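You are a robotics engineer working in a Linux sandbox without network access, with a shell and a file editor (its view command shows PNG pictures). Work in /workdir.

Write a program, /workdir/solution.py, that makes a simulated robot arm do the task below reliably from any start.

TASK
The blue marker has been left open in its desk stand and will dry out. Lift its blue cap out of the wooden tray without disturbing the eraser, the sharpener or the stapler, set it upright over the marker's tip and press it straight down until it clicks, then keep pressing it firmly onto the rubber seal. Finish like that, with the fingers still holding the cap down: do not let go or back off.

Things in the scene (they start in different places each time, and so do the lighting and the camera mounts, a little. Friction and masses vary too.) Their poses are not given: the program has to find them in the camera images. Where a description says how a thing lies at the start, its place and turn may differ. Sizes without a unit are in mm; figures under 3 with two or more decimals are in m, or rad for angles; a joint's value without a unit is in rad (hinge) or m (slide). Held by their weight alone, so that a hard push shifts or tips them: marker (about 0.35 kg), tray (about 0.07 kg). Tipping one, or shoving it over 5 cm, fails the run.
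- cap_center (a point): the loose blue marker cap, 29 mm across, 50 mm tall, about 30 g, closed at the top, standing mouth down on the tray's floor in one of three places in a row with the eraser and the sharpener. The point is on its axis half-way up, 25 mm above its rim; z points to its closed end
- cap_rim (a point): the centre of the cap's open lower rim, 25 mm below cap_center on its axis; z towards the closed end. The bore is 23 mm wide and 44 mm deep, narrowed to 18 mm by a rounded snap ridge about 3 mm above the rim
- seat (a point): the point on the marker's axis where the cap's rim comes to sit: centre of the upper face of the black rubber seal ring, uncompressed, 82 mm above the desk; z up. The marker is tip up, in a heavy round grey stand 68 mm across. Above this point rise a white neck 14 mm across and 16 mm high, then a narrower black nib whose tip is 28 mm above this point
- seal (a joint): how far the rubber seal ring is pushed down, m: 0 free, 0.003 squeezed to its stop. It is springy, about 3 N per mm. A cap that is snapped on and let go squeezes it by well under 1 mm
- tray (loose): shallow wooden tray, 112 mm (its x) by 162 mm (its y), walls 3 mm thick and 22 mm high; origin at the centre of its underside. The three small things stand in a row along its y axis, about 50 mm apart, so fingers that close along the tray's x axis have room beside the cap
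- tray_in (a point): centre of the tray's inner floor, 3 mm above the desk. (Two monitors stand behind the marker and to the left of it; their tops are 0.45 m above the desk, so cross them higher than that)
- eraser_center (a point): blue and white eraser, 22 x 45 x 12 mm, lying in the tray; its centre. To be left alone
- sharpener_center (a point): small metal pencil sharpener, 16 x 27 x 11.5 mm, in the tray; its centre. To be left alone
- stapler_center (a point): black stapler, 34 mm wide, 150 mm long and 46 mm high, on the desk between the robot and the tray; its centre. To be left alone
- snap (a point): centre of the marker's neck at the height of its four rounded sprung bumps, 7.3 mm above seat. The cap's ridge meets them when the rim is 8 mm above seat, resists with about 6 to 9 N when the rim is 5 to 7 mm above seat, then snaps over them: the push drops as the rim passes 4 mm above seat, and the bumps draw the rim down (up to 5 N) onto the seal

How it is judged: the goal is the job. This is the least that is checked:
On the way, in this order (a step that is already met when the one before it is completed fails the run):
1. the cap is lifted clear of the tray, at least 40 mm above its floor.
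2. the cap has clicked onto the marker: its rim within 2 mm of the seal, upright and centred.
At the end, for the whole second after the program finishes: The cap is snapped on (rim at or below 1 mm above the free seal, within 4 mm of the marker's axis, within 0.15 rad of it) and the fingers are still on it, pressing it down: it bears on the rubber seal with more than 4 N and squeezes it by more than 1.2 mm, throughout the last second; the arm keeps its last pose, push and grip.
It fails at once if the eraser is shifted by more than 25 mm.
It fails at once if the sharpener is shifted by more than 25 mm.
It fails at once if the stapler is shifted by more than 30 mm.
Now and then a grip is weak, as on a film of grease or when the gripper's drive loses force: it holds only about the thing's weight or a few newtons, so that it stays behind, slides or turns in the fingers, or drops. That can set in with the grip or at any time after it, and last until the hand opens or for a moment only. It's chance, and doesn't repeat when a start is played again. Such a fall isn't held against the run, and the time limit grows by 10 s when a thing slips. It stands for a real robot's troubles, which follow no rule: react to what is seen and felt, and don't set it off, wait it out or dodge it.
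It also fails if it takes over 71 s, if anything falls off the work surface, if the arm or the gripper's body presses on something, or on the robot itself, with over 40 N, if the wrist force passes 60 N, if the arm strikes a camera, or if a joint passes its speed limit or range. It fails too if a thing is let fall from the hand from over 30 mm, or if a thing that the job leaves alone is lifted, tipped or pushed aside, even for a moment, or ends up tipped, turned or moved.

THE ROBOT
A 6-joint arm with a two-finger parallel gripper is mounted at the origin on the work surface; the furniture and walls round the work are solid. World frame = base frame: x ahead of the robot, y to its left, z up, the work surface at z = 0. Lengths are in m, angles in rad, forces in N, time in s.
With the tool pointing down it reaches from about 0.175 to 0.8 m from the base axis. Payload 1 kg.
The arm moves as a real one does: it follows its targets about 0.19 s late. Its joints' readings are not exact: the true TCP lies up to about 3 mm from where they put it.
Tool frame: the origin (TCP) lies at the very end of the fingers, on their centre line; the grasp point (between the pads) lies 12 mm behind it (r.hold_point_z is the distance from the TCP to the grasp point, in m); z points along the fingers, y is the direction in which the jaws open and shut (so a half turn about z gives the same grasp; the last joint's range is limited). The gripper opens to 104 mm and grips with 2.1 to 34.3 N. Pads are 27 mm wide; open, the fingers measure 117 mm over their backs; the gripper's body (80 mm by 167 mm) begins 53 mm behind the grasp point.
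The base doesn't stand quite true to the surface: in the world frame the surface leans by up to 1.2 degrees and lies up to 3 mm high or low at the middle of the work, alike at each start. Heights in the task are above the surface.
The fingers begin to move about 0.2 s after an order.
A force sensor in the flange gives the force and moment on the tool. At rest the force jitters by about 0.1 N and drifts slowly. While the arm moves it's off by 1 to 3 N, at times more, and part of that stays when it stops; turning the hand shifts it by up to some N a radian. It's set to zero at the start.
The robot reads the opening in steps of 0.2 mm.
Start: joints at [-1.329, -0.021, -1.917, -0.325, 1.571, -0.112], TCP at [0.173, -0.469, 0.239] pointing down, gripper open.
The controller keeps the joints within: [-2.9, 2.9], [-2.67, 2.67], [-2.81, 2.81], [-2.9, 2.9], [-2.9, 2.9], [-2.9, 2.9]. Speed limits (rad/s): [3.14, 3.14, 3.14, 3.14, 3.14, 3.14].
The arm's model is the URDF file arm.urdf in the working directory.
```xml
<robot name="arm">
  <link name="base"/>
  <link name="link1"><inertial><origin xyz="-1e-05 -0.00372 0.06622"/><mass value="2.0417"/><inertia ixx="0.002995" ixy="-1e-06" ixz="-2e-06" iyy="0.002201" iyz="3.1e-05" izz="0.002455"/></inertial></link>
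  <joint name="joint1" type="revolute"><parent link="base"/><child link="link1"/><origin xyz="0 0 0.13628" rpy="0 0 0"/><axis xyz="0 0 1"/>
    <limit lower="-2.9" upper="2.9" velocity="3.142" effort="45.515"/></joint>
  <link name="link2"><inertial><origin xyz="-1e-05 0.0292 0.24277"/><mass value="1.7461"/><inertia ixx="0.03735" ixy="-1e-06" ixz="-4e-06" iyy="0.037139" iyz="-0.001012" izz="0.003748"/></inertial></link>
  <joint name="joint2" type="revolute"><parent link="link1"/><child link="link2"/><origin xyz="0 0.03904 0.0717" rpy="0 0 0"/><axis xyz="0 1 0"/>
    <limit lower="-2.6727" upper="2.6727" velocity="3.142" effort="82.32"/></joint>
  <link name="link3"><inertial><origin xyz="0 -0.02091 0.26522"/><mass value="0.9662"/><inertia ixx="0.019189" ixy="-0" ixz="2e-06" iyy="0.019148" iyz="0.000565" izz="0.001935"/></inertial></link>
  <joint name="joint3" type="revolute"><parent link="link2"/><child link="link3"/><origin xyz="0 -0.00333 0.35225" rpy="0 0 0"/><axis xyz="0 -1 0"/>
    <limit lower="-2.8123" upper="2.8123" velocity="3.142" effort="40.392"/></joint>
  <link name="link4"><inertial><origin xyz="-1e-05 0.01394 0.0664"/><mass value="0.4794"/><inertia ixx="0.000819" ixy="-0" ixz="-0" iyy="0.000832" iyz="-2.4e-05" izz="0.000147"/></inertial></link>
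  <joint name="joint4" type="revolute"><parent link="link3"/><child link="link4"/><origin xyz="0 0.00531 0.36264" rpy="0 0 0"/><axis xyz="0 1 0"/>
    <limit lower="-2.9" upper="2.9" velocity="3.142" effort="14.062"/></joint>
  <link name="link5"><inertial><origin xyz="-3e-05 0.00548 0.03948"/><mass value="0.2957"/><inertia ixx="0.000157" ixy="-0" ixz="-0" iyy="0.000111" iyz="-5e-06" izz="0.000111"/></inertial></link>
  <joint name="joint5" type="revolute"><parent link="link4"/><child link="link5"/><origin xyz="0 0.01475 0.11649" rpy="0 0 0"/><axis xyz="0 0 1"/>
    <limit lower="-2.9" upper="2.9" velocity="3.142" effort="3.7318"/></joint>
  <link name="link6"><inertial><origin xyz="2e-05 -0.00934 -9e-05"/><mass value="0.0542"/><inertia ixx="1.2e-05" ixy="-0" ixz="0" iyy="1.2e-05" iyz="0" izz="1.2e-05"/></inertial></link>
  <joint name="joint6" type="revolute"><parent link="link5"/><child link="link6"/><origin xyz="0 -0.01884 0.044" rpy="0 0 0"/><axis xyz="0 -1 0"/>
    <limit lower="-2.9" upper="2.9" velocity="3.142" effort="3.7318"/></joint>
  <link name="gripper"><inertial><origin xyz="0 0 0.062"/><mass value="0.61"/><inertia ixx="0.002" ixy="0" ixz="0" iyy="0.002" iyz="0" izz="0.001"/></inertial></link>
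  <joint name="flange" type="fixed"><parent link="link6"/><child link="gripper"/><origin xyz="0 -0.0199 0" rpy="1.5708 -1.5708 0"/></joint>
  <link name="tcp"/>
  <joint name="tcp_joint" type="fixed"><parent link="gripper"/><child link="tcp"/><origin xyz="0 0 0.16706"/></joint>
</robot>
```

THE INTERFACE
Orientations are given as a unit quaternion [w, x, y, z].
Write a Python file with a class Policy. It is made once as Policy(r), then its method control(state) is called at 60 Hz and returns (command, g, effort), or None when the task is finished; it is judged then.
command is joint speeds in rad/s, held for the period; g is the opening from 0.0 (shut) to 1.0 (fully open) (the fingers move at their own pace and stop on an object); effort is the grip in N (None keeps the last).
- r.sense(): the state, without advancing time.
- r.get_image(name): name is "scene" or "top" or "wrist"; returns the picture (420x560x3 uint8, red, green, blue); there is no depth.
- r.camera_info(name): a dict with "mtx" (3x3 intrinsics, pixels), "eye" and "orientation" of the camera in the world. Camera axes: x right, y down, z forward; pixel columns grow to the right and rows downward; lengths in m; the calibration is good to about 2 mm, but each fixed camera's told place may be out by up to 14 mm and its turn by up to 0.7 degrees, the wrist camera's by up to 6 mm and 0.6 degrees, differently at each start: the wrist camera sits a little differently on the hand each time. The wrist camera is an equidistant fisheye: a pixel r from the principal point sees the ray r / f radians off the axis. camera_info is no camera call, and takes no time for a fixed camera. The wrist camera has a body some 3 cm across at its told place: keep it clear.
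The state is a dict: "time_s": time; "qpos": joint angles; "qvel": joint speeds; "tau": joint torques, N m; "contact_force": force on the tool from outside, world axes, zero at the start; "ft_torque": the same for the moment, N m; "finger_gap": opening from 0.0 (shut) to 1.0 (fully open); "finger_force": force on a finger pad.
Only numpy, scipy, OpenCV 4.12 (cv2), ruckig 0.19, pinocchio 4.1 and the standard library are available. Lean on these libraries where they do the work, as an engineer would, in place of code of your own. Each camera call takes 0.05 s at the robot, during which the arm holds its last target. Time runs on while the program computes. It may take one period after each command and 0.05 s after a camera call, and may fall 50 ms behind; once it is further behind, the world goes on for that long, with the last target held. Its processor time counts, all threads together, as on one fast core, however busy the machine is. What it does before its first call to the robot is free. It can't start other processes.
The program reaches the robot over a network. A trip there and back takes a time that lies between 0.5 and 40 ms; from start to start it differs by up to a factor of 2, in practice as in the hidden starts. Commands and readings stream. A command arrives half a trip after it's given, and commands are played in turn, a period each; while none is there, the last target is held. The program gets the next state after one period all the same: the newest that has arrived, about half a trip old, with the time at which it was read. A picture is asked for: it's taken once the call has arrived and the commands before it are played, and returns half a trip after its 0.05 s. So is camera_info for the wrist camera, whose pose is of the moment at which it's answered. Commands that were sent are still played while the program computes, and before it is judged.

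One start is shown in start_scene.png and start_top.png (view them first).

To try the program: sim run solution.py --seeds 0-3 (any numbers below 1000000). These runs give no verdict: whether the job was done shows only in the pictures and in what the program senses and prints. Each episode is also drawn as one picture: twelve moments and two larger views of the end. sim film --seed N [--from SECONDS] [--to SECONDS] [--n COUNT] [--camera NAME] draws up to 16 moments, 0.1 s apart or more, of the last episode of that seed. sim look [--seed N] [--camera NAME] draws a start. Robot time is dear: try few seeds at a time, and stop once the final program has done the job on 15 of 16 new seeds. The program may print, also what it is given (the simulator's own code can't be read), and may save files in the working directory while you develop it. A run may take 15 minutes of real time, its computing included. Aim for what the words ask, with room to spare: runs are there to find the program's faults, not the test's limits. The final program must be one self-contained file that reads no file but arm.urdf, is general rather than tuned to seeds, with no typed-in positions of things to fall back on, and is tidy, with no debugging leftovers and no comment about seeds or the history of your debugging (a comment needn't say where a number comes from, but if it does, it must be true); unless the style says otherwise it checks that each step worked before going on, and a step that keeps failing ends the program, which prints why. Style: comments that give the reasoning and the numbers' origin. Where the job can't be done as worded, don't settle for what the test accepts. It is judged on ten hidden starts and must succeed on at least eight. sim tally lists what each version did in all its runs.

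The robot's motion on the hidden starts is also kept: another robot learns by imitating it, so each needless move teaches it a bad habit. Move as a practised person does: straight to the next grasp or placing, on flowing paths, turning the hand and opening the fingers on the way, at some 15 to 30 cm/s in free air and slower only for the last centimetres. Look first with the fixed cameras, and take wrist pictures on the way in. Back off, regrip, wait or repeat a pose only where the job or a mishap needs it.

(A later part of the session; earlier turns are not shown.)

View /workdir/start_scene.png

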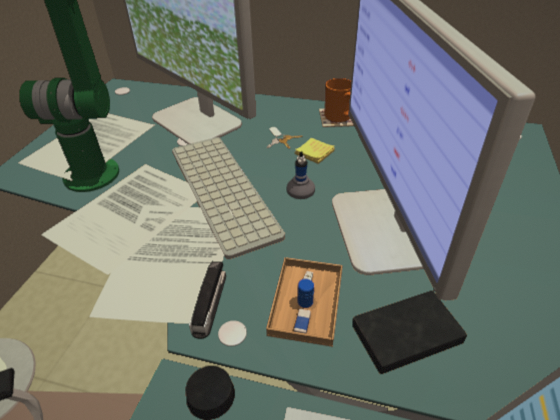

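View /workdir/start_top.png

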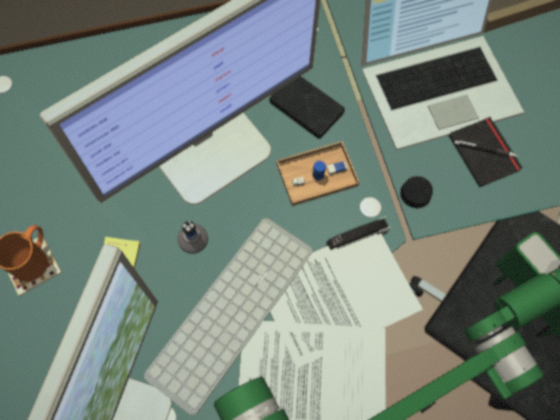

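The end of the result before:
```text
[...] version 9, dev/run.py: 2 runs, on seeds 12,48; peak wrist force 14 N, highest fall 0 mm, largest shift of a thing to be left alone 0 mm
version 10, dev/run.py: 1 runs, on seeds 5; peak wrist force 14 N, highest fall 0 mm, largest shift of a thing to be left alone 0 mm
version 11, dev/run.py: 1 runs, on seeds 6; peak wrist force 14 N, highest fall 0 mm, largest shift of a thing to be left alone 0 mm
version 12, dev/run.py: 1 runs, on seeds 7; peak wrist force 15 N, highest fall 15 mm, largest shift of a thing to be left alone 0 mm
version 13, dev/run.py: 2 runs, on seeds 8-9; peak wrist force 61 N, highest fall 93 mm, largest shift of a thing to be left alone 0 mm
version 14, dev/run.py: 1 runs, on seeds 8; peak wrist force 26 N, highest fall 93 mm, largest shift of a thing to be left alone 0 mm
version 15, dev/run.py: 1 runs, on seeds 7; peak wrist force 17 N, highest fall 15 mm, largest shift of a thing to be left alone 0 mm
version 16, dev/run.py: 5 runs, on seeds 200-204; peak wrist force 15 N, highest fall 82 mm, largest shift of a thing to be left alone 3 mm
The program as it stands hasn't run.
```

```bash
cd /workdir; cat -n solution.py | sed -n '812,972p'
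```

```bash
cd /workdir/dev; python show.py d/r_223309609.pkl 6 11 | cut -c1-150 | awk 'NR<260'
```

```text
   812	    def engaged(self):
   813	        """Whether the held cap is down over the neck."""
   814	        return self.rim()[2] < NIB_HEIGHT / 2 and np.hypot(*self.rim()[:2]) < 0.008
   815	
   816	    def around(self, point, yaw, lean, back=0.0):
   817	        """With the grasp point, between the pads, at `point`; or drawn `back` along the fingers."""
   818	        return hand_place(point + (self.r.hold_point_z - back) * hand_rotation(yaw, lean)[:, 2], yaw, lean)
   819	
   820	    def grasp(self, yaw, lean=LEAN, back=0.0, cap=None):
   821	        """For gripping the cap; if it lies, at the bearing of its length that's nearest to `yaw`."""
   822	        cap = self.cap if cap is None else cap
   823	        if is_lying(cap):
   824	            # About half-way along, the fingers' low corners 4 mm over what it lies on.
   825	            yaw += wrap(2 * (bearing(cap.rotation[:, 2]) - yaw)) / 2
   826	            height = 0.004 + PAD_HALF_WIDTH * abs(np.sin(lean)) - CAP_RADIUS
   827	            return hand_place(cap.act(0.027 * EZ) + height * EZ, yaw, lean)
   828	        height = CAP_HEIGHT - GRIP_DEPTH + self.r.hold_point_z * np.cos(lean)
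   829	        return self.around(cap.act(height * EZ), yaw, lean, back)
   830	
   831	    def upright_lean(self):
   832	        """The lean at which the held cap is upright."""
   833	        return np.arctan2(-self.cap.rotation[0, 2], -self.cap.rotation[2, 2])
   834	
   835	    def over_seat(self, height, short=0.0):
   836	        """For holding the cap upright with its rim `height` over the seat, or `short` of that."""
   837	        lean = self.upright_lean()
   838	        rim = self.marker.act(SEAT_HEIGHT * EZ) + height * EZ + short * heading(self.yaw)
   839	        return hand_place(rim - hand_rotation(self.yaw, lean) @ self.cap.translation, self.yaw, lean)
   840	
   841	    # The steps of the job
   842	
   843	    def look_round(self):
   844	        for _ in range(3):
   845	            self.scene = FixedView(self.r.get_image("scene"), self.r.camera_info("scene"))
   846	            self.layout = survey(self.scene)
   847	            if self.layout:
   848	                break
   849	        else:
   850	            raise GiveUp("the scene camera doesn't show the tray, the cap and the marker")
   851	        self.yaw = placing_yaw(self.layout.marker, self.layout.monitor)
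   852	        info = self.r.camera_info("wrist")
   853	        self.tracker = Tracker(np.array(info["mtx"]), self.hand.inverse() * camera_pose(info))
   854	        for name, point in (("cap", self.layout.cap), ("marker", self.layout.marker)):
   855	            # The scene camera's errors across the desk; the desk's in height and lean.
   856	            self.tracker.place(name, standing(point), [0.015, 0.015, 0.005, 0.012, 0.012, 0.01])
   857	        self.picture()
   858	        self.tracker.measure("fingers")
   859	
   860	    def make_room(self):
   861	        """Slide the marker out, if it stands too close to the monitor for the cap to come down on it.
   862	
   863	        The fingers reach 20 mm past the cap's axis, and the scene camera may put the distance
   864	        15 mm too high. The slide is well inside the 50 mm that the marker may be moved.
   865	        """
   866	        monitor, slide, lean = self.layout.monitor, 0.03, np.radians(40)  # the bracket then stays behind
   867	        if monitor.distance(self.layout.marker) > 0.035:
   868	            return
   869	
   870	        def barrel(back=0.0):
   871	            return self.around(self.marker.act(0.058 * EZ), self.yaw, lean, back)  # clear of the stand
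   872	
   873	        self.opening = APPROACH_OPENING
   874	        self.arm.move(barrel(0.11))
   875	        yield from self.within(0.03)
   876	        yield from self.insist("marker")
   877	        self.arm.move(barrel(0.05), 0.15)
   878	        yield from self.within(0.012)
   879	        yield from self.insist("marker")
   880	        goal = self.marker.translation + slide * monitor.normal
   881	        for _ in range(3):
   882	            self.arm.move(barrel(), 0.08)
   883	            yield from self.close_jaws()
   884	            self.tracker.place("marker", pin.SE3(self.marker.rotation, goal), [0.004, 0.004, 0.001] + [0.01] * 3)
   885	            self.arm.move(barrel(), 0.05)
   886	            yield from self.arrive()
   887	            yield from self.open_jaws()
   888	            yield from self.insist("marker")
   889	            if (goal - self.marker.translation) @ monitor.normal < 0.005:
   890	                break
   891	        else:
   892	            raise GiveUp("the marker won't slide out from under the monitor")
   893	        self.layout = self.layout._replace(marker=self.layout.marker + slide * monitor.normal)
   894	        self.arm.move(barrel(0.1))
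   895	        yield from self.within(0.03)
   896	
   897	    def tray_yaw(self):
   898	        """The jaws close across the row, and the hand leans along it, to the robot's right."""
   899	        return wrap(self.layout.row + np.pi * (np.cross(self.layout.cap, heading(self.layout.row))[2] > 0))
   900	
   901	    def pick_from_tray(self):
   902	        yaw = self.tray_yaw()
   903	        self.arm.move(self.grasp(yaw, back=0.09))
   904	        yield from self.within(0.06)
   905	        yield from self.insist("cap")
   906	        self.opening = APPROACH_OPENING
   907	        self.arm.move(self.grasp(yaw, back=0.05), 0.2)
   908	        yield from self.within(0.012)
   909	        yield from self.take_hold(yaw)
   910	
   911	    def take_hold(self, yaw):
   912	        """From just over the standing cap, down round it and shut."""
   913	        yield from self.insist("cap")
   914	        self.arm.move(self.grasp(yaw), 0.1, sink=0.1)
   915	        yield from self.within(0.012)
   916	        self.sight("cap")
   917	        self.arm.move(self.grasp(yaw), 0.06, sink=0.05)
   918	        yield from self.grip_cap()
   919	
   920	    def grip_cap(self):
   921	        yield from self.close_jaws()
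   922	        self.gripped_at = self.cap
   923	        if abs(self.gap - 2 * CAP_RADIUS) > 0.003:
   924	            raise Mishap("the fingers didn't close on the cap")
   925	        if self.state["finger_force"] < 0.3 * GRIP_FORCE:
   926	            raise Mishap("the grip came out weak")
   927	        self.tracker.grip(self.hand)
   928	
   929	    def close_jaws(self):
   930	        yield from self.arrive()
   931	        # The fingers answer 0.2 s late, by when the arm has caught up with its target.
   932	        self.opening = 0.0
   933	        yield from self.pause(1.0, unless=lambda: self.state["finger_force"] > 0.6 * GRIP_FORCE)
   934	
   935	    def open_jaws(self):
   936	        self.opening = APPROACH_OPENING
   937	        for _ in range(60):  # unwatched: letting go of a pressed cap changes the force at a stroke
   938	            if self.gap > APPROACH_OPENING - 0.01:
   939	                self.forces.extend([self.state["contact_force"]] * self.forces.maxlen)
   940	                return
   941	            yield
   942	        raise GiveUp("the fingers don't open")
   943	
   944	    def carry(self):
   945	        # Straight up until the rim is over the tray's wall, then on a rising line to the
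   946	        # marker, coming in from the side that the hand leans to, where there's room.
   947	        start = self.arm.place
   948	        if start[2] < 0.1:
   949	            self.arm.move(raised(start, 0.1))
   950	            yield from self.within(0.075)
   951	        # It stays short by more than the scene camera's error until the wrist camera has
   952	        # found the marker, which may have a monitor close behind it.
   953	        self.arm.move(self.over_seat(NIB_HEIGHT + 0.045, short=0.04))
   954	        yield from self.within(0.02)
   955	        yield from self.insist("cap", "marker")
   956	        self.arm.move(self.over_seat(NIB_HEIGHT + 0.035), 0.15)
   957	        yield from self.within(0.006)
   958	        yield from self.insist("cap", "marker")
   959	        self.arm.move(self.over_seat(NIB_HEIGHT - 0.01), 0.1, sink=0.06)
   960	        yield from self.within(0.018)
   961	        self.sight("cap", "marker")
   962	
   963	    def press(self):
   964	        for _ in range(4):
   965	            if (yield from self.push()):
   966	                return
   967	            print(f"At {self.state['time_s']:.1f} s the cap slid in the fingers")
   968	            yield from self.regrip()
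   969	            yield from self.square_up()
   970	        raise GiveUp("the cap keeps sliding in the fingers")
   971	
   972	    def push(self):
```

```text
0 0.12 v0.00 fingers True 1.0 [  73.7  -21.6 -146.2] [-15.8  -0.1] [0.6 0.8 0.5 3.7 4.7] 4
1 1.89 v0.27 cap True 1.0 [ 601.8 -255.4   -4.6] [0.3 0.1] [ 1.7  1.8  2.  11.4  8.3] 7
2 2.32 v0.23 cap True 0.97 [ 599.2 -258.7   -0.4] [0.2 0.5] [ 0.7  1.   1.  10.2  5.8] 4
3 2.73 v0.12 cap True 0.99 [ 597.8 -261.6    2.4] [0.1 0.3] [0.2 0.6 0.6 9.2 4.5] 6
4 4.75 v0.25 cap True 1.0 [20.3  0.3 18.3] [-28.5   0. ] [ 0.3  0.1  0.5  3.  13. ] 6
4 4.75 v0.25 marker True 0.94 [519.8  37.5   6. ] [-0. -0.] [ 1.   2.5  2.7 11.6 11.2] 4
5 5.22 v0.16 cap False 0 [20.3  0.3 18.3] [-28.5   0. ] [ 0.3  0.1  0.5  3.  13. ] 4
5 5.22 v0.16 cap False 0 [20.3  0.3 18.3] [-28.5   0. ] [  4.5   0.1   7.2   3.  100.8] 4
5 5.22 v0.16 marker True 0.79 [520.1  35.4   6.2] [ 0.3 -0.9] [0.6 1.1 1.3 6.6 4.3] 8
8 8.24 v0.00 cap True 1.0 [541.3 -81.6  16.5] [-40.3  40.8] [ 0.5  0.6  1.  41.3 41.5] 8
7 7.24 v0.00 cap True 1.0 [541.7 -81.9  17.1] [-40.3  40.7] [ 0.4  0.5  0.7 38.2 38.6] 3
8 8.24 v0.00 cap True 0.97 [507.2 -47.   15.2] [ 40.4 -40.6] [ 0.5  0.6  1.4 42.  42.2] 6
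7 7.24 v0.00 cap True 1.0 [507.6 -47.6  16.5] [ 40.6 -40.4] [ 0.4  0.5  0.9 39.  38.7] 4
8 8.24 v0.00 cap False 0 [524.1 -69.9   6.2] [0. 0.] [12. 12. 12. 30. 30.] 8
7 7.24 v0.00 cap False 0 [524.1 -69.9   6.2] [0. 0.] [12. 12. 12. 30. 30.] 4
9 10.04 v0.14 cap True 1.0 [541.1 -82.1  16.4] [-40.4  40.6] [ 0.3  0.2  0.5 36.5 37.2] 5
12 16.53 v0.00 cap True 1.0 [541.  -82.2  16.6] [-40.4  40.6] [ 0.4  0.5  1.  41.3 41.4] 8
11 15.54 v0.01 cap True 1.0 [541.2 -82.4  16.9] [-40.4  40.6] [ 0.4  0.4  0.7 38.4 38.4] 7
12 16.53 v0.00 cap True 0.99 [506.7 -47.7  15. ] [ 40.5 -40.5] [ 0.4  0.6  1.3 42.  42.1] 5
11 15.54 v0.01 cap True 0.99 [507.  -48.1  16.1] [ 40.7 -40.4] [ 0.3  0.4  0.8 39.  38.6] 6
12 16.53 v0.00 cap False 0 [523.6 -70.6   6.1] [0. 0.] [12. 12. 12. 30. 30.] 6
11 15.54 v0.01 cap False 0 [523.6 -70.6   6.1] [0. 0.] [12. 12. 12. 30. 30.] 5
13 18.35 v0.14 cap True 1.0 [540.9 -82.3  16.2] [-40.4  40.6] [ 0.3  0.2  0.5 36.7 37. ] 5
16 24.78 v0.00 cap True 1.0 [540.8 -82.5  16.5] [-40.5  40.5] [ 0.4  0.4  1.  41.4 41.5] 8
15 23.79 v0.01 cap True 1.0 [541.  -82.5  16.7] [-40.4  40.6] [ 0.3  0.4  0.7 38.3 38.4] 6
16 24.78 v0.00 cap True 0.99 [506.6 -48.   15. ] [ 40.5 -40.5] [ 0.4  0.5  1.3 42.  42.1] 4
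15 23.79 v0.01 cap True 1.0 [506.8 -48.2  15.8] [ 40.6 -40.4] [ 0.3  0.4  0.8 39.  38.8] 6
16 24.78 v0.00 cap False 0 [523.5 -70.9   6.1] [0. 0.] [12. 12. 12. 30. 30.] 7
15 23.79 v0.01 cap False 0 [523.5 -70.9   6.1] [0. 0.] [12. 12. 12. 30. 30.] 4
17 26.59 v0.14 cap True 1.0 [540.8 -82.3  16.2] [-40.5  40.5] [ 0.2  0.2  0.5 36.6 37. ] 6
20 33.03 v0.00 cap True 1.0 [540.8 -82.5  16.5] [-40.4  40.6] [ 0.4  0.4  1.  41.4 41.5] 8
19 32.03 v0.01 cap True 1.0 [540.8 -82.5  16.6] [-40.4  40.6] [ 0.3  0.4  0.7 38.4 38.4] 6
20 33.03 v0.00 cap True 0.99 [506.5 -48.   14.8] [ 40.5 -40.5] [ 0.3  0.5  1.3 42.1 42.1] 4
19 32.03 v0.01 cap True 0.99 [506.7 -48.2  15.6] [ 40.6 -40.4] [ 0.3  0.4  0.8 39.1 38.8] 6
20 33.03 v0.00 cap False 0 [523.4 -71.    6. ] [0. 0.] [12. 12. 12. 30. 30.] 7
19 32.03 v0.01 cap False 0 [523.4 -71.    6. ] [0. 0.] [12. 12. 12. 30. 30.] 8
21 34.84 v0.14 cap True 1.0 [540.7 -82.3  16.2] [-40.4  40.6] [ 0.2  0.2  0.5 36.6 37. ] 7
24 41.27 v0.00 cap True 1.0 [540.7 -82.6  16.4] [-40.5  40.5] [ 0.4  0.4  1.  41.5 41.5] 8
23 40.27 v0.01 cap True 1.0 [540.8 -82.6  16.5] [-40.4  40.6] [ 0.3  0.3  0.7 38.5 38.3] 6
24 41.27 v0.00 cap True 0.99 [506.4 -48.1  14.8] [ 40.5 -40.5] [ 0.3  0.5  1.3 42.  42. ] 6
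23 40.27 v0.01 cap True 1.0 [506.6 -48.3  15.6] [ 40.7 -40.4] [ 0.3  0.4  0.8 39.1 38.7] 4
24 41.27 v0.00 cap False 0 [523.4 -71.1   6. ] [0. 0.] [12. 12. 12. 30. 30.] 6
23 40.27 v0.01 cap False 0 [523.4 -71.1   6. ] [0. 0.] [12. 12. 12. 30. 30.] 9
25 43.09 v0.14 cap True 1.0 [540.8 -82.4  15.9] [-40.5  40.5] [ 0.2  0.2  0.5 36.7 37. ] 4
11.07 [522.  -63.   25.3] [0.3 0.  3. ] rim nan [ 2.9 -1.3  0.3] gap 44.0 ff 0.0
11.18 [522.  -63.   23.8] [0.3 0.  3. ] rim nan [ 2.9 -0.8  0.3] gap 44.0 ff 0.0
11.28 [522.  -63.   22.3] [0.2 0.  3. ] rim nan [ 3.3 -0.2  0.7] gap 44.0 ff 0.0
11.38 [522.  -63.   20.8] [0.2 0.  3. ] rim nan [ 3.4 -1.4  0.5] gap 44.0 ff 0.0
11.47 [522.  -63.   19.3] [0.2 0.  3. ] rim nan [ 3.1 -1.   0.1] gap 44.0 ff 0.0
11.57 [522.  -63.   17.8] [0.2 0.  3. ] rim nan [ 2.9 -0.9  0.1] gap 44.0 ff 0.0
11.68 [522.  -63.   16.3] [0.2 0.  3. ] rim nan [ 3.4 -1.4  0.4] gap 44.0 ff 0.0
11.78 [522.  -63.   14.8] [0.2 0.  3. ] rim nan [ 3.2 -1.1  0.9] gap 44.0 ff 0.0
11.88 [522.  -63.   13.3] [ 0.4 -0.2  3.4] rim nan [-0.3  0.   7.4] gap 44.0 ff 3.8
11.97 [522.  -63.   14.8] [ 0.6 -0.2  1.8] rim nan [-10.7   3.5  20.3] gap 44.0 ff 9.8
12.07 [522. -63.  20.] [ 0.6 -0.2 -3.4] rim nan [-11.1   3.6  20.1] gap 44.0 ff 9.9
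12.18 [522.  -63.   20.3] [ 0.3 -0.1 -3.4] rim nan [ 3.7 -1.1  1.6] gap 44.0 ff 0.4
12.28 [522.  -63.   20.3] [-0.8  0.1 -3.3] rim nan [ 3.3 -1.3  0.5] gap 44.0 ff 0.0
12.38 [522.  -63.   20.3] [-0.9  0.2 -2.4] rim nan [ 3.5 -1.2  0.5] gap 44.0 ff 0.0
12.47 [522.  -63.   20.3] [-0.8  0.2 -1.6] rim nan [ 3.4 -1.2  0.4] gap 44.0 ff 0.0
12.57 [522.  -63.   20.3] [-0.6  0.2 -1.1] rim nan [ 3.2 -0.9 -0. ] gap 44.0 ff 0.0
12.68 [522.  -63.   24.6] [-0.3  0.1 -4.9] rim nan [ 3.  -1.2  0.2] gap 44.0 ff 0.0
12.78 [522.  -63.   36.8] [ -0.4   0.1 -15.6] rim nan [ 3.3 -0.8 -0.6] gap 44.0 ff 0.0
12.88 [522.  -63.   57.1] [ -0.4   0.1 -29.6] rim nan [ 3.5 -1.4 -1.1] gap 59.6 ff 0.0
12.97 [522.  -63.   82.1] [ -0.2   0.  -41.7] rim nan [ 3.7 -1.5 -1.5] gap 86.9 ff 0.0
13.07 [522.  -63.  107.1] [  0.3  -0.1 -47.4] rim nan [ 3.7 -1.4 -0.4] gap 101.9 ff 0.0
13.18 [522. -63. 132.] [  0.9  -0.2 -49.6] rim nan [ 3.3 -1.3 -1. ] gap 103.8 ff 0.0
13.28 [522.  -63.  152.7] [  1.1  -0.3 -46. ] rim nan [ 3.3 -0.2 -0.4] gap 104.0 ff 0.0
13.38 [523.6 -64.5 165.3] [ -0.1   1.2 -35.2] rim nan [ 1.7 -0.4  0.1] gap 104.0 ff 0.0
13.47 [525.6 -66.6 170. ] [ -1.7   3.2 -21. ] rim nan [ 2.5 -1.5  0.6] gap 104.0 ff 0.0
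13.57 [527.7 -68.7 170. ] [-2.5  4.5 -8.9] rim nan [ 2.4 -0.9  0.7] gap 104.0 ff 0.0
13.68 [529.8 -70.8 170. ] [-3.   4.2 -2.2] rim nan [ 2.6 -0.  -0.6] gap 104.0 ff 0.0
13.78 [531.8 -72.9 170. ] [-3.4  4.3  0.4] rim nan [ 2.   0.2 -0.1] gap 104.0 ff 0.0
13.88 [533.9 -74.9 170. ] [-3.7  4.4  1.1] rim nan [ 1.2 -0.7 -1. ] gap 104.0 ff 0.0
13.97 [536. -77. 170.] [-3.9  4.4  1.4] rim nan [ 0.2 -0.5 -1.4] gap 104.0 ff 0.0
14.07 [540.1 -81.1 170. ] [-6.1  6.4  1.4] rim nan [-2.2  0.7 -1.8] gap 104.0 ff 0.0
14.18 [541.1 -82.1 170. ] [-4.6  4.6  1.3] rim nan [-1.4  1.  -1.6] gap 104.0 ff 0.0
14.28 [541.1 -82.1 170. ] [-2.5  0.1  1.3] rim nan [-1.3  1.8 -2.7] gap 104.0 ff 0.0
14.38 [541.1 -82.1 170. ] [-1.3 -2.   1.3] rim nan [-1.5  1.6 -2.3] gap 104.0 ff 0.0
14.47 [541.1 -82.1 170. ] [-0.6 -1.8  1.2] rim nan [-1.5  1.9 -2.4] gap 104.0 ff 0.0
14.57 [541.1 -82.1 170. ] [-0.2 -1.1  0.8] rim nan [-2.1  1.8 -2.5] gap 104.0 ff 0.0
14.73 [538.  -84.2 170. ] [3.2 2.  0.4] rim nan [-1.8  1.  -2.4] gap 104.0 ff 0.0
14.83 [527.1 -87.3 170. ] [14.   6.1  0.4] rim nan [-1.4  1.2 -2.9] gap 104.0 ff 0.0
14.93 [510.1 -90.5 170. ] [25.8  7.2 -0.1] rim nan [-1.1  1.3 -2.8] gap 104.0 ff 0.0
15.03 [498.7 -95.3 170. ] [25.9  8.7 -0.1] rim nan [-1.3  1.3 -1.9] gap 104.0 ff 0.0
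15.13 [495.3 -95.8 170. ] [16.8  5.2  0.1] rim nan [-1.   2.  -2.9] gap 104.0 ff 0.0
15.23 [495.3 -95.8 170. ] [7.5 0.8 0.1] rim nan [-2.   1.6 -3. ] gap 104.0 ff 0.0
15.33 [495.3 -95.8 170. ] [ 3.  -0.7  0.1] rim nan [-2.1  1.8 -3. ] gap 104.0 ff 0.0
15.43 [495.3 -95.8 170. ] [ 1.3 -0.6  0.1] rim nan [-1.7  1.9 -2.8] gap 104.0 ff 0.0
15.59 [496.4 -94.7 170. ] [-0.7 -1.2  0.1] rim nan [-1.9  1.7 -2.9] gap 104.0 ff 0.0
15.69 [501.4 -86.4 170. ] [-5.6 -8.9  0. ] rim nan [-1.3  0.9 -3. ] gap 104.0 ff 0.0
15.79 [506.4 -70.1 170. ] [ -9.  -22.4  -0. ] rim nan [-2.  -0.1 -2.8] gap 104.0 ff 0.0
15.89 [511.4 -48.7 170. ] [ -9.8 -34.5   0.2] rim nan [-1.  -0.7 -2.4] gap 104.0 ff 0.0
15.99 [517.4 -33.6 170. ] [-11.2 -33.9  -0. ] rim nan [-1.6 -0.2 -4.1] gap 104.0 ff 0.0
16.09 [521.8 -26.5 170. ] [-10.3 -23.4  -0.1] rim nan [-3.   0.3 -3.5] gap 104.0 ff 0.0
16.19 [521.8 -25.9 170. ] [-4.6 -9.4  0.2] rim nan [-0.2  0.9 -3.4] gap 104.0 ff 0.0
16.29 [521.8 -25.9 170. ] [-1.7 -3.   0.2] rim nan [-1.6  0.5 -2.9] gap 104.0 ff 0.0
16.39 [521.8 -25.9 170. ] [-0.6 -0.8  0.1] rim nan [-1.6  0.5 -2.6] gap 104.0 ff 0.0
16.55 [521.8 -25.9 170. ] [ 0.  -0.2  0. ] rim nan [-1.6  0.3 -2.6] gap 104.0 ff 0.0
16.65 [521.8 -25.9 170. ] [ 0.1 -0.2  0. ] rim nan [-1.3  0.5 -2.4] gap 104.0 ff 0.0
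16.75 [521.8 -25.9 170. ] [ 0.1 -0.2  0. ] rim nan [-1.8  0.1 -2.3] gap 104.0 ff 0.0
16.85 [521.8 -29.4 170. ] [0.1 3.3 0. ] rim nan [-1.3  0.5 -2.7] gap 104.0 ff 0.0
16.95 [521.9 -34.  170. ] [-0.   6.6 -0.1] rim nan [-0.9  0.8 -2.2] gap 104.0 ff 0.0
17.05 [521.9 -38.7 170. ] [-0.3  6.9 -0.3] rim nan [-0.4  1.2 -1.5] gap 88.4 ff 0.0
17.15 [522.  -43.3 170. ] [-0.5  6.7 -1. ] rim nan [-0.5  1.2 -1.9] gap 61.1 ff 0.0
17.25 [522. -48. 170.] [-0.7  7.3 -2. ] rim nan [ 0.2  0.1 -0.6] gap 46.1 ff 0.0
17.35 [522.1 -52.6 170. ] [ 0.6  7.3 -0.9] rim nan [ 1.4  1.1 -1.2] gap 44.2 ff 0.0
17.45 [522.2 -59.  168. ] [1.  9.9 1.3] rim nan [ 1.3 -0.7 -0.5] gap 44.0 ff 0.0
17.55 [522.2 -63.2 158.4] [ 1.7 11.1 10.4] rim nan [ 1.5 -0.4  0. ] gap 44.0 ff 0.0
17.65 [522.2 -63.3 143.6] [ 1.9  5.2 21.2] rim nan [ 2.8 -0.8  2. ] gap 44.0 ff 0.0
17.75 [522.2 -63.3 128.6] [ 2.1  2.2 28.1] rim nan [ 2.4 -0.1  0. ] gap 44.0 ff 0.0
17.85 [522.2 -63.3 113.6] [ 2.   0.8 30.6] rim nan [ 3.  -0.   0.2] gap 44.0 ff 0.0
17.95 [522.2 -63.3  98.6] [ 2.   0.2 31.5] rim nan [ 3.1 -2.   0.8] gap 44.0 ff 0.0
18.05 [522.2 -63.3  83.6] [ 2.1 -0.  31.8] rim nan [ 3.7 -0.6  0.4] gap 44.0 ff 0.0
18.15 [522.2 -63.3  68.6] [ 2.1 -0.1 31.9] rim nan [ 3.3 -0.9  0.6] gap 44.0 ff 0.0
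18.25 [522.2 -63.3  55.8] [ 2.2 -0.2 29.6] rim nan [ 3.  -1.4  0.6] gap 44.0 ff 0.0
18.42 [521.8 -63.2  49.7] [ 1.9 -0.1 14.3] rim nan [ 3.1 -1.6  0.7] gap 44.0 ff 0.0
18.52 [521.8 -63.2  43.7] [ 1.7 -0.2 13.3] rim nan [ 2.6 -1.3  0.9] gap 44.0 ff 0.0
18.62 [521.8 -63.2  37.7] [ 1.2 -0.1 12.9] rim nan [ 3.8 -1.2  0.8] gap 44.0 ff 0.0
18.72 [521.8 -63.2  31.8] [ 0.9 -0.1 12.5] rim nan [ 3.3 -1.4  0.4] gap 44.0 ff 0.0
18.82 [521.8 -63.2  30.2] [ 0.6 -0.   7.9] rim nan [ 3.6 -0.8  0.5] gap 44.0 ff 0.0
18.92 [521.8 -63.2  30.2] [0.2 0.  3.3] rim nan [ 3.1 -0.7  0.1] gap 44.0 ff 0.0
19.02 [521.8 -63.2  30.2] [0.3 0.  1.3] rim nan [ 3.  -1.2  0.8] gap 44.0 ff 0.0
19.12 [521.8 -63.2  28.8] [ 0.3 -0.   2. ] rim nan [ 3.1 -1.2  0.6] gap 44.0 ff 0.0
19.22 [521.8 -63.2  27.3] [ 0.4 -0.   2.7] rim nan [ 3.  -0.8  0.5] gap 44.0 ff 0.0
19.32 [521.8 -63.2  25.8] [ 0.3 -0.   3. ] rim nan [ 3.3 -1.   0.6] gap 44.0 ff 0.0
19.42 [521.8 -63.2  24.3] [0.3 0.  3. ] rim nan [ 2.9 -0.9  0.7] gap 44.0 ff 0.0
19.52 [521.8 -63.2  22.8] [0.2 0.  3. ] rim nan [ 3.5 -0.3  0.7] gap 44.0 ff 0.0
19.62 [521.8 -63.2  21.3] [0.2 0.  3. ] rim nan [ 2.6 -0.2  0.7] gap 44.0 ff 0.0
19.72 [521.8 -63.2  19.8] [0.2 0.  3. ] rim nan [ 2.9 -0.7  1.1] gap 44.0 ff 0.0
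19.82 [521.8 -63.2  18.3] [0.2 0.  3. ] rim nan [ 2.9 -0.9  0.6] gap 44.0 ff 0.0
19.92 [521.8 -63.2  16.8] [0.2 0.  3. ] rim nan [ 3.  -0.8  0.9] gap 44.0 ff 0.0
20.02 [521.8 -63.2  15.3] [0.2 0.  3. ] rim nan [ 3.3 -0.8  0.3] gap 44.0 ff 0.0
20.12 [521.8 -63.2  13.8] [0.2 0.  3. ] rim nan [ 2.8 -0.7  1.3] gap 44.0 ff 0.4
20.22 [521.8 -63.2  13.5] [ 0.5 -0.2  3.1] rim nan [-8.   2.6 16. ] gap 44.0 ff 7.8
20.32 [521.8 -63.2  18.9] [ 0.6 -0.2 -2.3] rim nan [-11.5   3.   20.8] gap 44.0 ff 10.1
20.42 [521.8 -63.2  20.3] [ 0.4 -0.1 -3.5] rim nan [ 0.1 -0.8  5.5] gap 44.0 ff 2.6
20.52 [521.8 -63.2  20.3] [-0.6  0.1 -3.4] rim nan [ 2.8 -1.5 -0.1] gap 44.0 ff 0.0
20.62 [521.8 -63.2  20.3] [-0.8  0.4 -2.6] rim nan [ 3.4 -1.2  0.1] gap 44.0 ff 0.0
20.72 [521.8 -63.2  20.3] [-0.6  1.3 -1.8] rim nan [ 3.2 -1.  -0.2] gap 44.0 ff 0.0
20.82 [521.8 -63.2  20.3] [-0.6  0.6 -1.3] rim nan [ 3.  -1.2 -0.2] gap 44.0 ff 0.0
20.92 [521.8 -63.2  22.3] [-0.3  0.7 -2.8] rim nan [ 3.  -0.8  0. ] gap 44.0 ff 0.0
21.02 [521.8 -63.2  31.9] [ -0.3   0.5 -11.5] rim nan [ 2.9 -1.2 -0.2] gap 44.0 ff 0.0
21.12 [521.8 -63.2  49.5] [ -0.4   0.3 -24.8] rim nan [ 2.3 -1.  -1.9] gap 52.0 ff 0.0
21.22 [521.8 -63.2  73.7] [ -0.3   0.2 -38.4] rim nan [ 4.1 -2.1 -0.8] gap 77.5 ff 0.0
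21.32 [521.8 -63.2  98.7] [  0.1   0.  -46.1] rim nan [ 2.8 -0.6 -0.1] gap 99.6 ff 0.0
21.42 [521.8 -63.2 123.7] [  0.7  -0.1 -49.1] rim nan [ 3.2 -1.2 -1.2] gap 103.4 ff 0.0
21.52 [521.8 -63.2 146.7] [  1.   -0.2 -48.2] rim nan [ 1.6 -1.9 -0.2] gap 104.0 ff 0.0
21.62 [522.7 -64.  162. ] [  0.5   0.6 -39.4] rim nan [ 2.3 -0.9 -1.4] gap 104.0 ff 0.0
21.72 [524.8 -66.1 169.3] [ -1.3   2.6 -25.9] rim nan [ 1.9 -0.7 -0.1] gap 104.0 ff 0.0
21.82 [526.8 -68.2 170. ] [ -2.3   4.3 -12.2] rim nan [ 2.9 -0.6 -0. ] gap 104.0 ff 0.0
21.92 [528.9 -70.2 170. ] [-3.   4.3 -4. ] rim nan [ 1.5 -0.6 -0.4] gap 104.0 ff 0.0
22.02 [531.  -72.3 170. ] [-3.3  4.2 -0.2] rim nan [ 2.9 -0.9 -0.5] gap 104.0 ff 0.0
22.12 [533.  -74.4 170. ] [-3.6  4.3  0.9] rim nan [ 0.6 -1.3 -1.9] gap 104.0 ff 0.0
22.22 [535.1 -76.5 170. ] [-3.9  4.3  1.3] rim nan [ 0.4 -1.2 -1.5] gap 104.0 ff 0.0
22.32 [538.3 -79.6 170. ] [-5.2  5.4  1.4] rim nan [-0.3 -0.4 -1.6] gap 104.0 ff 0.0
22.42 [540.9 -82.3 170. ] [-5.6  5.7  1.3] rim nan [-1.4  1.4 -2. ] gap 104.0 ff 0.0
22.52 [540.9 -82.3 170. ] [-3.   1.9  1.2] rim nan [-1.4  2.4 -2.9] gap 104.0 ff 0.0
22.62 [540.9 -82.3 170. ] [-1.7 -1.7  1.2] rim nan [-1.6  1.4 -2.1] gap 104.0 ff 0.0
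22.72 [540.9 -82.3 170. ] [-0.8 -2.   1.3] rim nan [-1.8  1.3 -2.4] gap 104.0 ff 0.0
22.82 [540.9 -82.3 170. ] [-0.3 -1.4  0.9] rim nan [-2.1  0.6 -2.4] gap 104.0 ff 0.0
22.98 [538.9 -83.9 170. ] [2.1 1.3 0.4] rim nan [-1.6  1.4 -2.6] gap 104.0 ff 0.0
23.08 [529.3 -87.  170. ] [11.9  5.3  0.4] rim nan [-1.7  0.6 -2. ] gap 104.0 ff 0.0
23.18 [512.6 -90.2 170. ] [24.4  7.2 -0. ] rim nan [-1.8  1.  -2.4] gap 104.0 ff 0.0
23.28 [499.9 -95.  170. ] [26.7  8.8 -0.1] rim nan [-0.9  1.3 -2.2] gap 104.0 ff 0.0
23.38 [495.2 -96.1 170. ] [18.7  6.   0. ] rim nan [-1.6  1.1 -2.4] gap 104.0 ff 0.0
23.48 [495.1 -96.1 170. ] [8.7 1.6 0.1] rim nan [-1.3  1.3 -2.6] gap 104.0 ff 0.0
23.58 [495.1 -96.1 170. ] [ 3.5 -0.6  0.1] rim nan [-2.3  1.4 -1.9] gap 104.0 ff 0.0
23.68 [495.1 -96.1 170. ] [ 1.4 -0.7  0.1] rim nan [-1.8  1.5 -2.6] gap 104.0 ff 0.0
23.84 [496.3 -95.  170. ] [-0.6 -1.3  0. ] rim nan [-1.4  1.  -2.8] gap 104.0 ff 0.0
23.94 [501.2 -86.7 170. ] [-5.6 -9.   0. ] rim nan [-1.7  1.  -2.4] gap 104.0 ff 0.0
24.04 [506.3 -70.4 170. ] [ -9.  -22.4  -0. ] rim nan [-2.2  0.4 -3.3] gap 104.0 ff 0.0
24.14 [511.3 -49.  170. ] [ -9.8 -34.5   0.2] rim nan [-2.6 -0.4 -2.3] gap 104.0 ff 0.0
24.24 [517.3 -33.9 170. ] [-11.2 -33.8  -0. ] rim nan [-2.1  1.1 -3.2] gap 104.0 ff 0.0
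24.34 [521.7 -26.8 170. ] [-10.3 -23.4  -0.1] rim nan [-2.1  0.3 -2.5] gap 104.0 ff 0.0
24.44 [521.7 -26.2 170. ] [-4.6 -9.4  0.2] rim nan [-0.8  1.3 -3.2] gap 104.0 ff 0.0
24.54 [521.7 -26.2 170. ] [-1.7 -3.   0.2] rim nan [-1.5  0.1 -2.6] gap 104.0 ff 0.0
24.64 [521.7 -26.2 170. ] [-0.6 -0.8  0.1] rim nan [-1.6  0.1 -2.4] gap 104.0 ff 0.0
24.80 [521.7 -26.2 170. ] [ 0.  -0.2  0. ] rim nan [-1.4  0.2 -2.5] gap 104.0 ff 0.0
24.90 [521.7 -26.2 170. ] [ 0.1 -0.2  0. ] rim nan [-1.3 -0.1 -2.4] gap 104.0 ff 0.0
25.00 [521.7 -26.2 170. ] [ 0.1 -0.2  0. ] rim nan [-1.4  0.2 -2.4] gap 104.0 ff 0.0
25.10 [521.7 -29.6 170. ] [0.1 3.2 0. ] rim nan [-1.   0.2 -2.6] gap 104.0 ff 0.0
25.20 [521.8 -34.3 170. ] [-0.   6.6 -0.2] rim nan [-1.6  0.2 -2.6] gap 104.0 ff 0.0
25.30 [521.8 -38.9 170. ] [-0.3  6.8 -0.3] rim nan [-0.5  1.1 -1.9] gap 88.4 ff 0.0
25.40 [521.8 -43.5 170. ] [-0.5  6.7 -1. ] rim nan [ 0.2  0.5 -2.2] gap 61.1 ff 0.0
25.50 [521.9 -48.1 170. ] [-0.6  7.2 -2. ] rim nan [ 1.3  1.5 -3.1] gap 46.1 ff 0.0
25.60 [521.9 -52.8 170. ] [ 0.7  7.3 -0.9] rim nan [ 1.4  0.3 -2. ] gap 44.2 ff 0.0
25.70 [522.  -59.1 168. ] [1.  9.9 1.3] rim nan [ 2.3 -0.4 -0.1] gap 44.0 ff 0.0
25.80 [522.  -63.4 158.4] [ 1.7 11.1 10.4] rim nan [ 3.  -0.6  0.5] gap 44.0 ff 0.0
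25.90 [522.  -63.4 143.6] [ 1.9  5.2 21.2] rim nan [ 2.7 -0.6  0.9] gap 44.0 ff 0.0
26.00 [522.  -63.4 128.6] [ 2.1  2.1 28.1] rim nan [ 3.3 -0.6  1.3] gap 44.0 ff 0.0
26.10 [522.  -63.4 113.6] [ 2.   0.8 30.6] rim nan [ 3.4 -0.3  0.6] gap 44.0 ff 0.0
26.20 [522.  -63.4  98.6] [ 2.   0.2 31.5] rim nan [ 3.  -1.1  0.7] gap 44.0 ff 0.0
26.30 [522.  -63.4  83.6] [ 2.1 -0.  31.8] rim nan [ 3.2 -2.   0.1] gap 44.0 ff 0.0
26.40 [522.  -63.4  68.6] [ 2.1 -0.1 31.9] rim nan [ 3.5 -1.   0.4] gap 44.0 ff 0.0
26.50 [522.  -63.4  55.8] [ 2.2 -0.2 29.7] rim nan [4.3 0.4 1.1] gap 44.0 ff 0.0
26.66 [521.7 -63.2  49.5] [ 1.8 -0.2 15.1] rim nan [ 2.9 -0.3  0. ] gap 44.0 ff 0.0
26.76 [521.7 -63.2  43.5] [ 1.7 -0.2 13.6] rim nan [ 2.8 -0.6  0.8] gap 44.0 ff 0.0
26.86 [521.7 -63.2  37.5] [ 1.2 -0.1 13. ] rim nan [ 3.6 -0.3  0.2] gap 44.0 ff 0.0
26.96 [521.7 -63.2  31.7] [ 0.9 -0.1 12.6] rim nan [ 2.8 -1.1  0.6] gap 44.0 ff 0.0
27.06 [521.7 -63.2  30.2] [ 0.6 -0.   7.9] rim nan [ 2.8 -1.5  0.2] gap 44.0 ff 0.0
27.16 [521.7 -63.2  30.2] [0.2 0.  3.2] rim nan [ 3.4 -0.9  0.2] gap 44.0 ff 0.0
27.26 [521.7 -63.2  30.1] [0.3 0.  1.3] rim nan [ 2.7 -0.9  0.5] gap 44.0 ff 0.0
27.36 [521.7 -63.2  28.8] [0.4 0.  2. ] rim nan [ 3.6 -0.7  0.8] gap 44.0 ff 0.0
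27.46 [521.7 -63.2  27.3] [ 0.4 -0.   2.7] rim nan [ 3.3 -1.   0.5] gap 44.0 ff 0.0
27.56 [521.7 -63.2  25.8] [0.3 0.  3. ] rim nan [ 3.2 -0.8  0.5] gap 44.0 ff 0.0
27.66 [521.7 -63.2  24.3] [0.3 0.  3. ] rim nan [ 2.9 -0.9  0.7] gap 44.0 ff 0.0
27.76 [521.7 -63.2  22.8] [0.3 0.  3. ] rim nan [ 2.7 -0.9  0.3] gap 44.0 ff 0.0
27.86 [521.7 -63.2  21.3] [0.2 0.  3. ] rim nan [ 2.9 -1.   0.6] gap 44.0 ff 0.0
27.96 [521.7 -63.2  19.8] [0.2 0.  3. ] rim nan [ 2.7 -1.1  0.6] gap 44.0 ff 0.0
28.06 [521.7 -63.2  18.3] [0.2 0.  3. ] rim nan [ 2.9 -1.1  0.2] gap 44.0 ff 0.0
28.16 [521.7 -63.2  16.8] [0.2 0.  3. ] rim nan [ 3.1 -1.3  0.5] gap 44.0 ff 0.0
28.26 [521.7 -63.2  15.3] [0.2 0.  3. ] rim nan [ 3.  -1.   0.5] gap 44.0 ff 0.0
28.36 [521.7 -63.2  13.8] [0.2 0.  3. ] rim nan [ 2.3 -1.   1.6] gap 44.0 ff 1.0
28.46 [521.7 -63.2  13.4] [ 0.5 -0.2  3.2] rim nan [-8.4  2.6 16.7] gap 44.0 ff 8.0
28.56 [521.7 -63.2  18.8] [ 0.6 -0.2 -2.3] rim nan [-11.8   2.8  21.2] gap 44.0 ff 10.3
28.66 [521.7 -63.2  20.3] [ 0.4 -0.1 -3.5] rim nan [-0.1 -0.7  5.7] gap 44.0 ff 2.7
28.76 [521.7 -63.2  20.3] [-0.5  0.1 -3.4] rim nan [ 3.  -1.4 -0. ] gap 44.0 ff 0.0
28.86 [521.7 -63.2  20.3] [-0.8  0.5 -2.6] rim nan [ 3.3 -1.   0.1] gap 44.0 ff 0.0
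28.96 [521.7 -63.2  20.3] [-0.6  1.3 -1.8] rim nan [ 3.2 -1.2  0. ] gap 44.0 ff 0.0
29.06 [521.7 -63.2  20.3] [-0.6  0.9 -1.3] rim nan [ 3.2 -1.4 -0.6] gap 44.0 ff 0.0
29.16 [521.7 -63.2  22.2] [-0.4  0.4 -2.7] rim nan [ 3.  -1.2  0.2] gap 44.0 ff 0.0
29.26 [521.7 -63.2  31.8] [ -0.4   0.2 -11.5] rim nan [ 3.2 -1.2 -0.7] gap 44.0 ff 0.0
29.36 [521.7 -63.2  49.4] [ -0.5   0.1 -24.8] rim nan [ 3.1 -0.7 -1.5] gap 52.0 ff 0.0
29.46 [521.7 -63.2  73.7] [ -0.3   0.  -38.4] rim nan [ 3.1 -1.8 -0.4] gap 77.5 ff 0.0
29.56 [521.7 -63.2  98.7] [  0.1  -0.1 -46.1] rim nan [ 3.4 -0.7 -1.2] gap 99.6 ff 0.0
29.66 [521.7 -63.2 123.7] [  0.7  -0.2 -49.1] rim nan [ 3.1 -1.2 -0.6] gap 103.4 ff 0.0
29.76 [521.7 -63.2 146.7] [  1.   -0.3 -48.2] rim nan [ 3.1 -0.7 -0.5] gap 104.0 ff 0.0
29.86 [522.5 -64.1 162. ] [  0.5   0.5 -39.4] rim nan [ 2.9 -3.   0.2] gap 104.0 ff 0.0
29.96 [524.6 -66.1 169.3] [ -1.3   2.5 -25.9] rim nan [ 2.3 -1.1 -0.2] gap 104.0 ff 0.0
30.06 [526.7 -68.2 170. ] [ -2.3   4.2 -12.2] rim nan [ 3.2 -0.8  0.6] gap 104.0 ff 0.0
30.16 [528.8 -70.3 170. ] [-3.   4.3 -4. ] rim nan [ 2.5 -0.6 -0.1] gap 104.0 ff 0.0
30.26 [530.8 -72.3 170. ] [-3.3  4.2 -0.2] rim nan [ 1.6 -1.4 -1.3] gap 104.0 ff 0.0
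30.36 [532.9 -74.4 170. ] [-3.6  4.3  1. ] rim nan [ 0.4 -1.2 -0.8] gap 104.0 ff 0.0
30.46 [535.  -76.5 170. ] [-3.9  4.3  1.3] rim nan [ 0.2  0.3 -0.5] gap 104.0 ff 0.0
30.56 [538.1 -79.6 170. ] [-5.2  5.3  1.4] rim nan [ 0.5 -0.6 -2.3] gap 104.0 ff 0.0
30.66 [540.8 -82.3 170. ] [-5.6  5.7  1.3] rim nan [-0.  -0.2 -2.5] gap 104.0 ff 0.0
30.76 [540.8 -82.3 170. ] [-3.   1.9  1.2] rim nan [-0.7  0.6 -3.1] gap 104.0 ff 0.0
30.86 [540.8 -82.3 170. ] [-1.7 -1.7  1.2] rim nan [-1.6  1.6 -2.8] gap 104.0 ff 0.0
30.96 [540.8 -82.3 170. ] [-0.8 -2.   1.3] rim nan [-2.1  1.3 -2.2] gap 104.0 ff 0.0
31.06 [540.8 -82.3 170. ] [-0.3 -1.4  0.9] rim nan [-1.7  1.3 -2.7] gap 104.0 ff 0.0
31.22 [538.8 -83.9 170. ] [2.1 1.3 0.4] rim nan [-2.   1.1 -2.5] gap 104.0 ff 0.0
31.32 [529.2 -87.1 170. ] [11.8  5.2  0.4] rim nan [-1.5  0.1 -2.6] gap 104.0 ff 0.0
31.42 [512.5 -90.2 170. ] [24.4  7.3 -0. ] rim nan [-1.   0.2 -3.3] gap 104.0 ff 0.0
31.52 [499.8 -95.1 170. ] [26.7  8.9 -0.1] rim nan [ 0.   1.7 -3.1] gap 104.0 ff 0.0
31.62 [495.  -96.2 170. ] [18.8  6.   0.1] rim nan [-0.2  2.3 -2.5] gap 104.0 ff 0.0
31.72 [494.9 -96.2 170. ] [8.8 1.7 0.1] rim nan [-2.   1.5 -2.5] gap 104.0 ff 0.0
31.82 [494.9 -96.2 170. ] [ 3.5 -0.6  0.1] rim nan [-1.6  1.9 -2.5] gap 104.0 ff 0.0
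31.92 [494.9 -96.2 170. ] [ 1.5 -0.7  0.1] rim nan [-1.5  1.2 -2.4] gap 104.0 ff 0.0
32.08 [496.1 -95.1 170. ] [-0.6 -1.3  0.1] rim nan [-1.5  0.9 -2.7] gap 104.0 ff 0.0
32.18 [501.1 -86.8 170. ] [-5.6 -9.   0. ] rim nan [-1.5  1.5 -2.6] gap 104.0 ff 0.0
32.28 [506.1 -70.6 170. ] [ -9.  -22.4  -0. ] rim nan [-2.4 -0.2 -2.5] gap 104.0 ff 0.0
32.38 [511.1 -49.1 170. ] [ -9.8 -34.5   0.2] rim nan [-2.  -0.5 -1.3] gap 104.0 ff 0.0
32.48 [517.2 -34.  170. ] [-11.2 -33.9  -0. ] rim nan [-2.4  1.4 -2.9] gap 104.0 ff 0.0
32.58 [521.5 -26.9 170. ] [-10.3 -23.4  -0.1] rim nan [-0.6  1.1 -4.4] gap 104.0 ff 0.0
32.68 [521.5 -26.3 170. ] [-4.7 -9.4  0.2] rim nan [-0.8  0.9 -1.6] gap 104.0 ff 0.0
32.78 [521.5 -26.3 170. ] [-1.7 -3.   0.2] rim nan [-0.6 -0.8 -1.8] gap 104.0 ff 0.0
32.88 [521.5 -26.3 170. ] [-0.6 -0.8  0.1] rim nan [-1.  -0.6 -2.5] gap 104.0 ff 0.0
33.05 [521.5 -26.3 170. ] [ 0.  -0.2  0. ] rim nan [-1.1 -0.1 -2.8] gap 104.0 ff 0.0
33.15 [521.5 -26.3 170. ] [ 0.1 -0.2  0. ] rim nan [-1.3  0.1 -2.6] gap 104.0 ff 0.0
```

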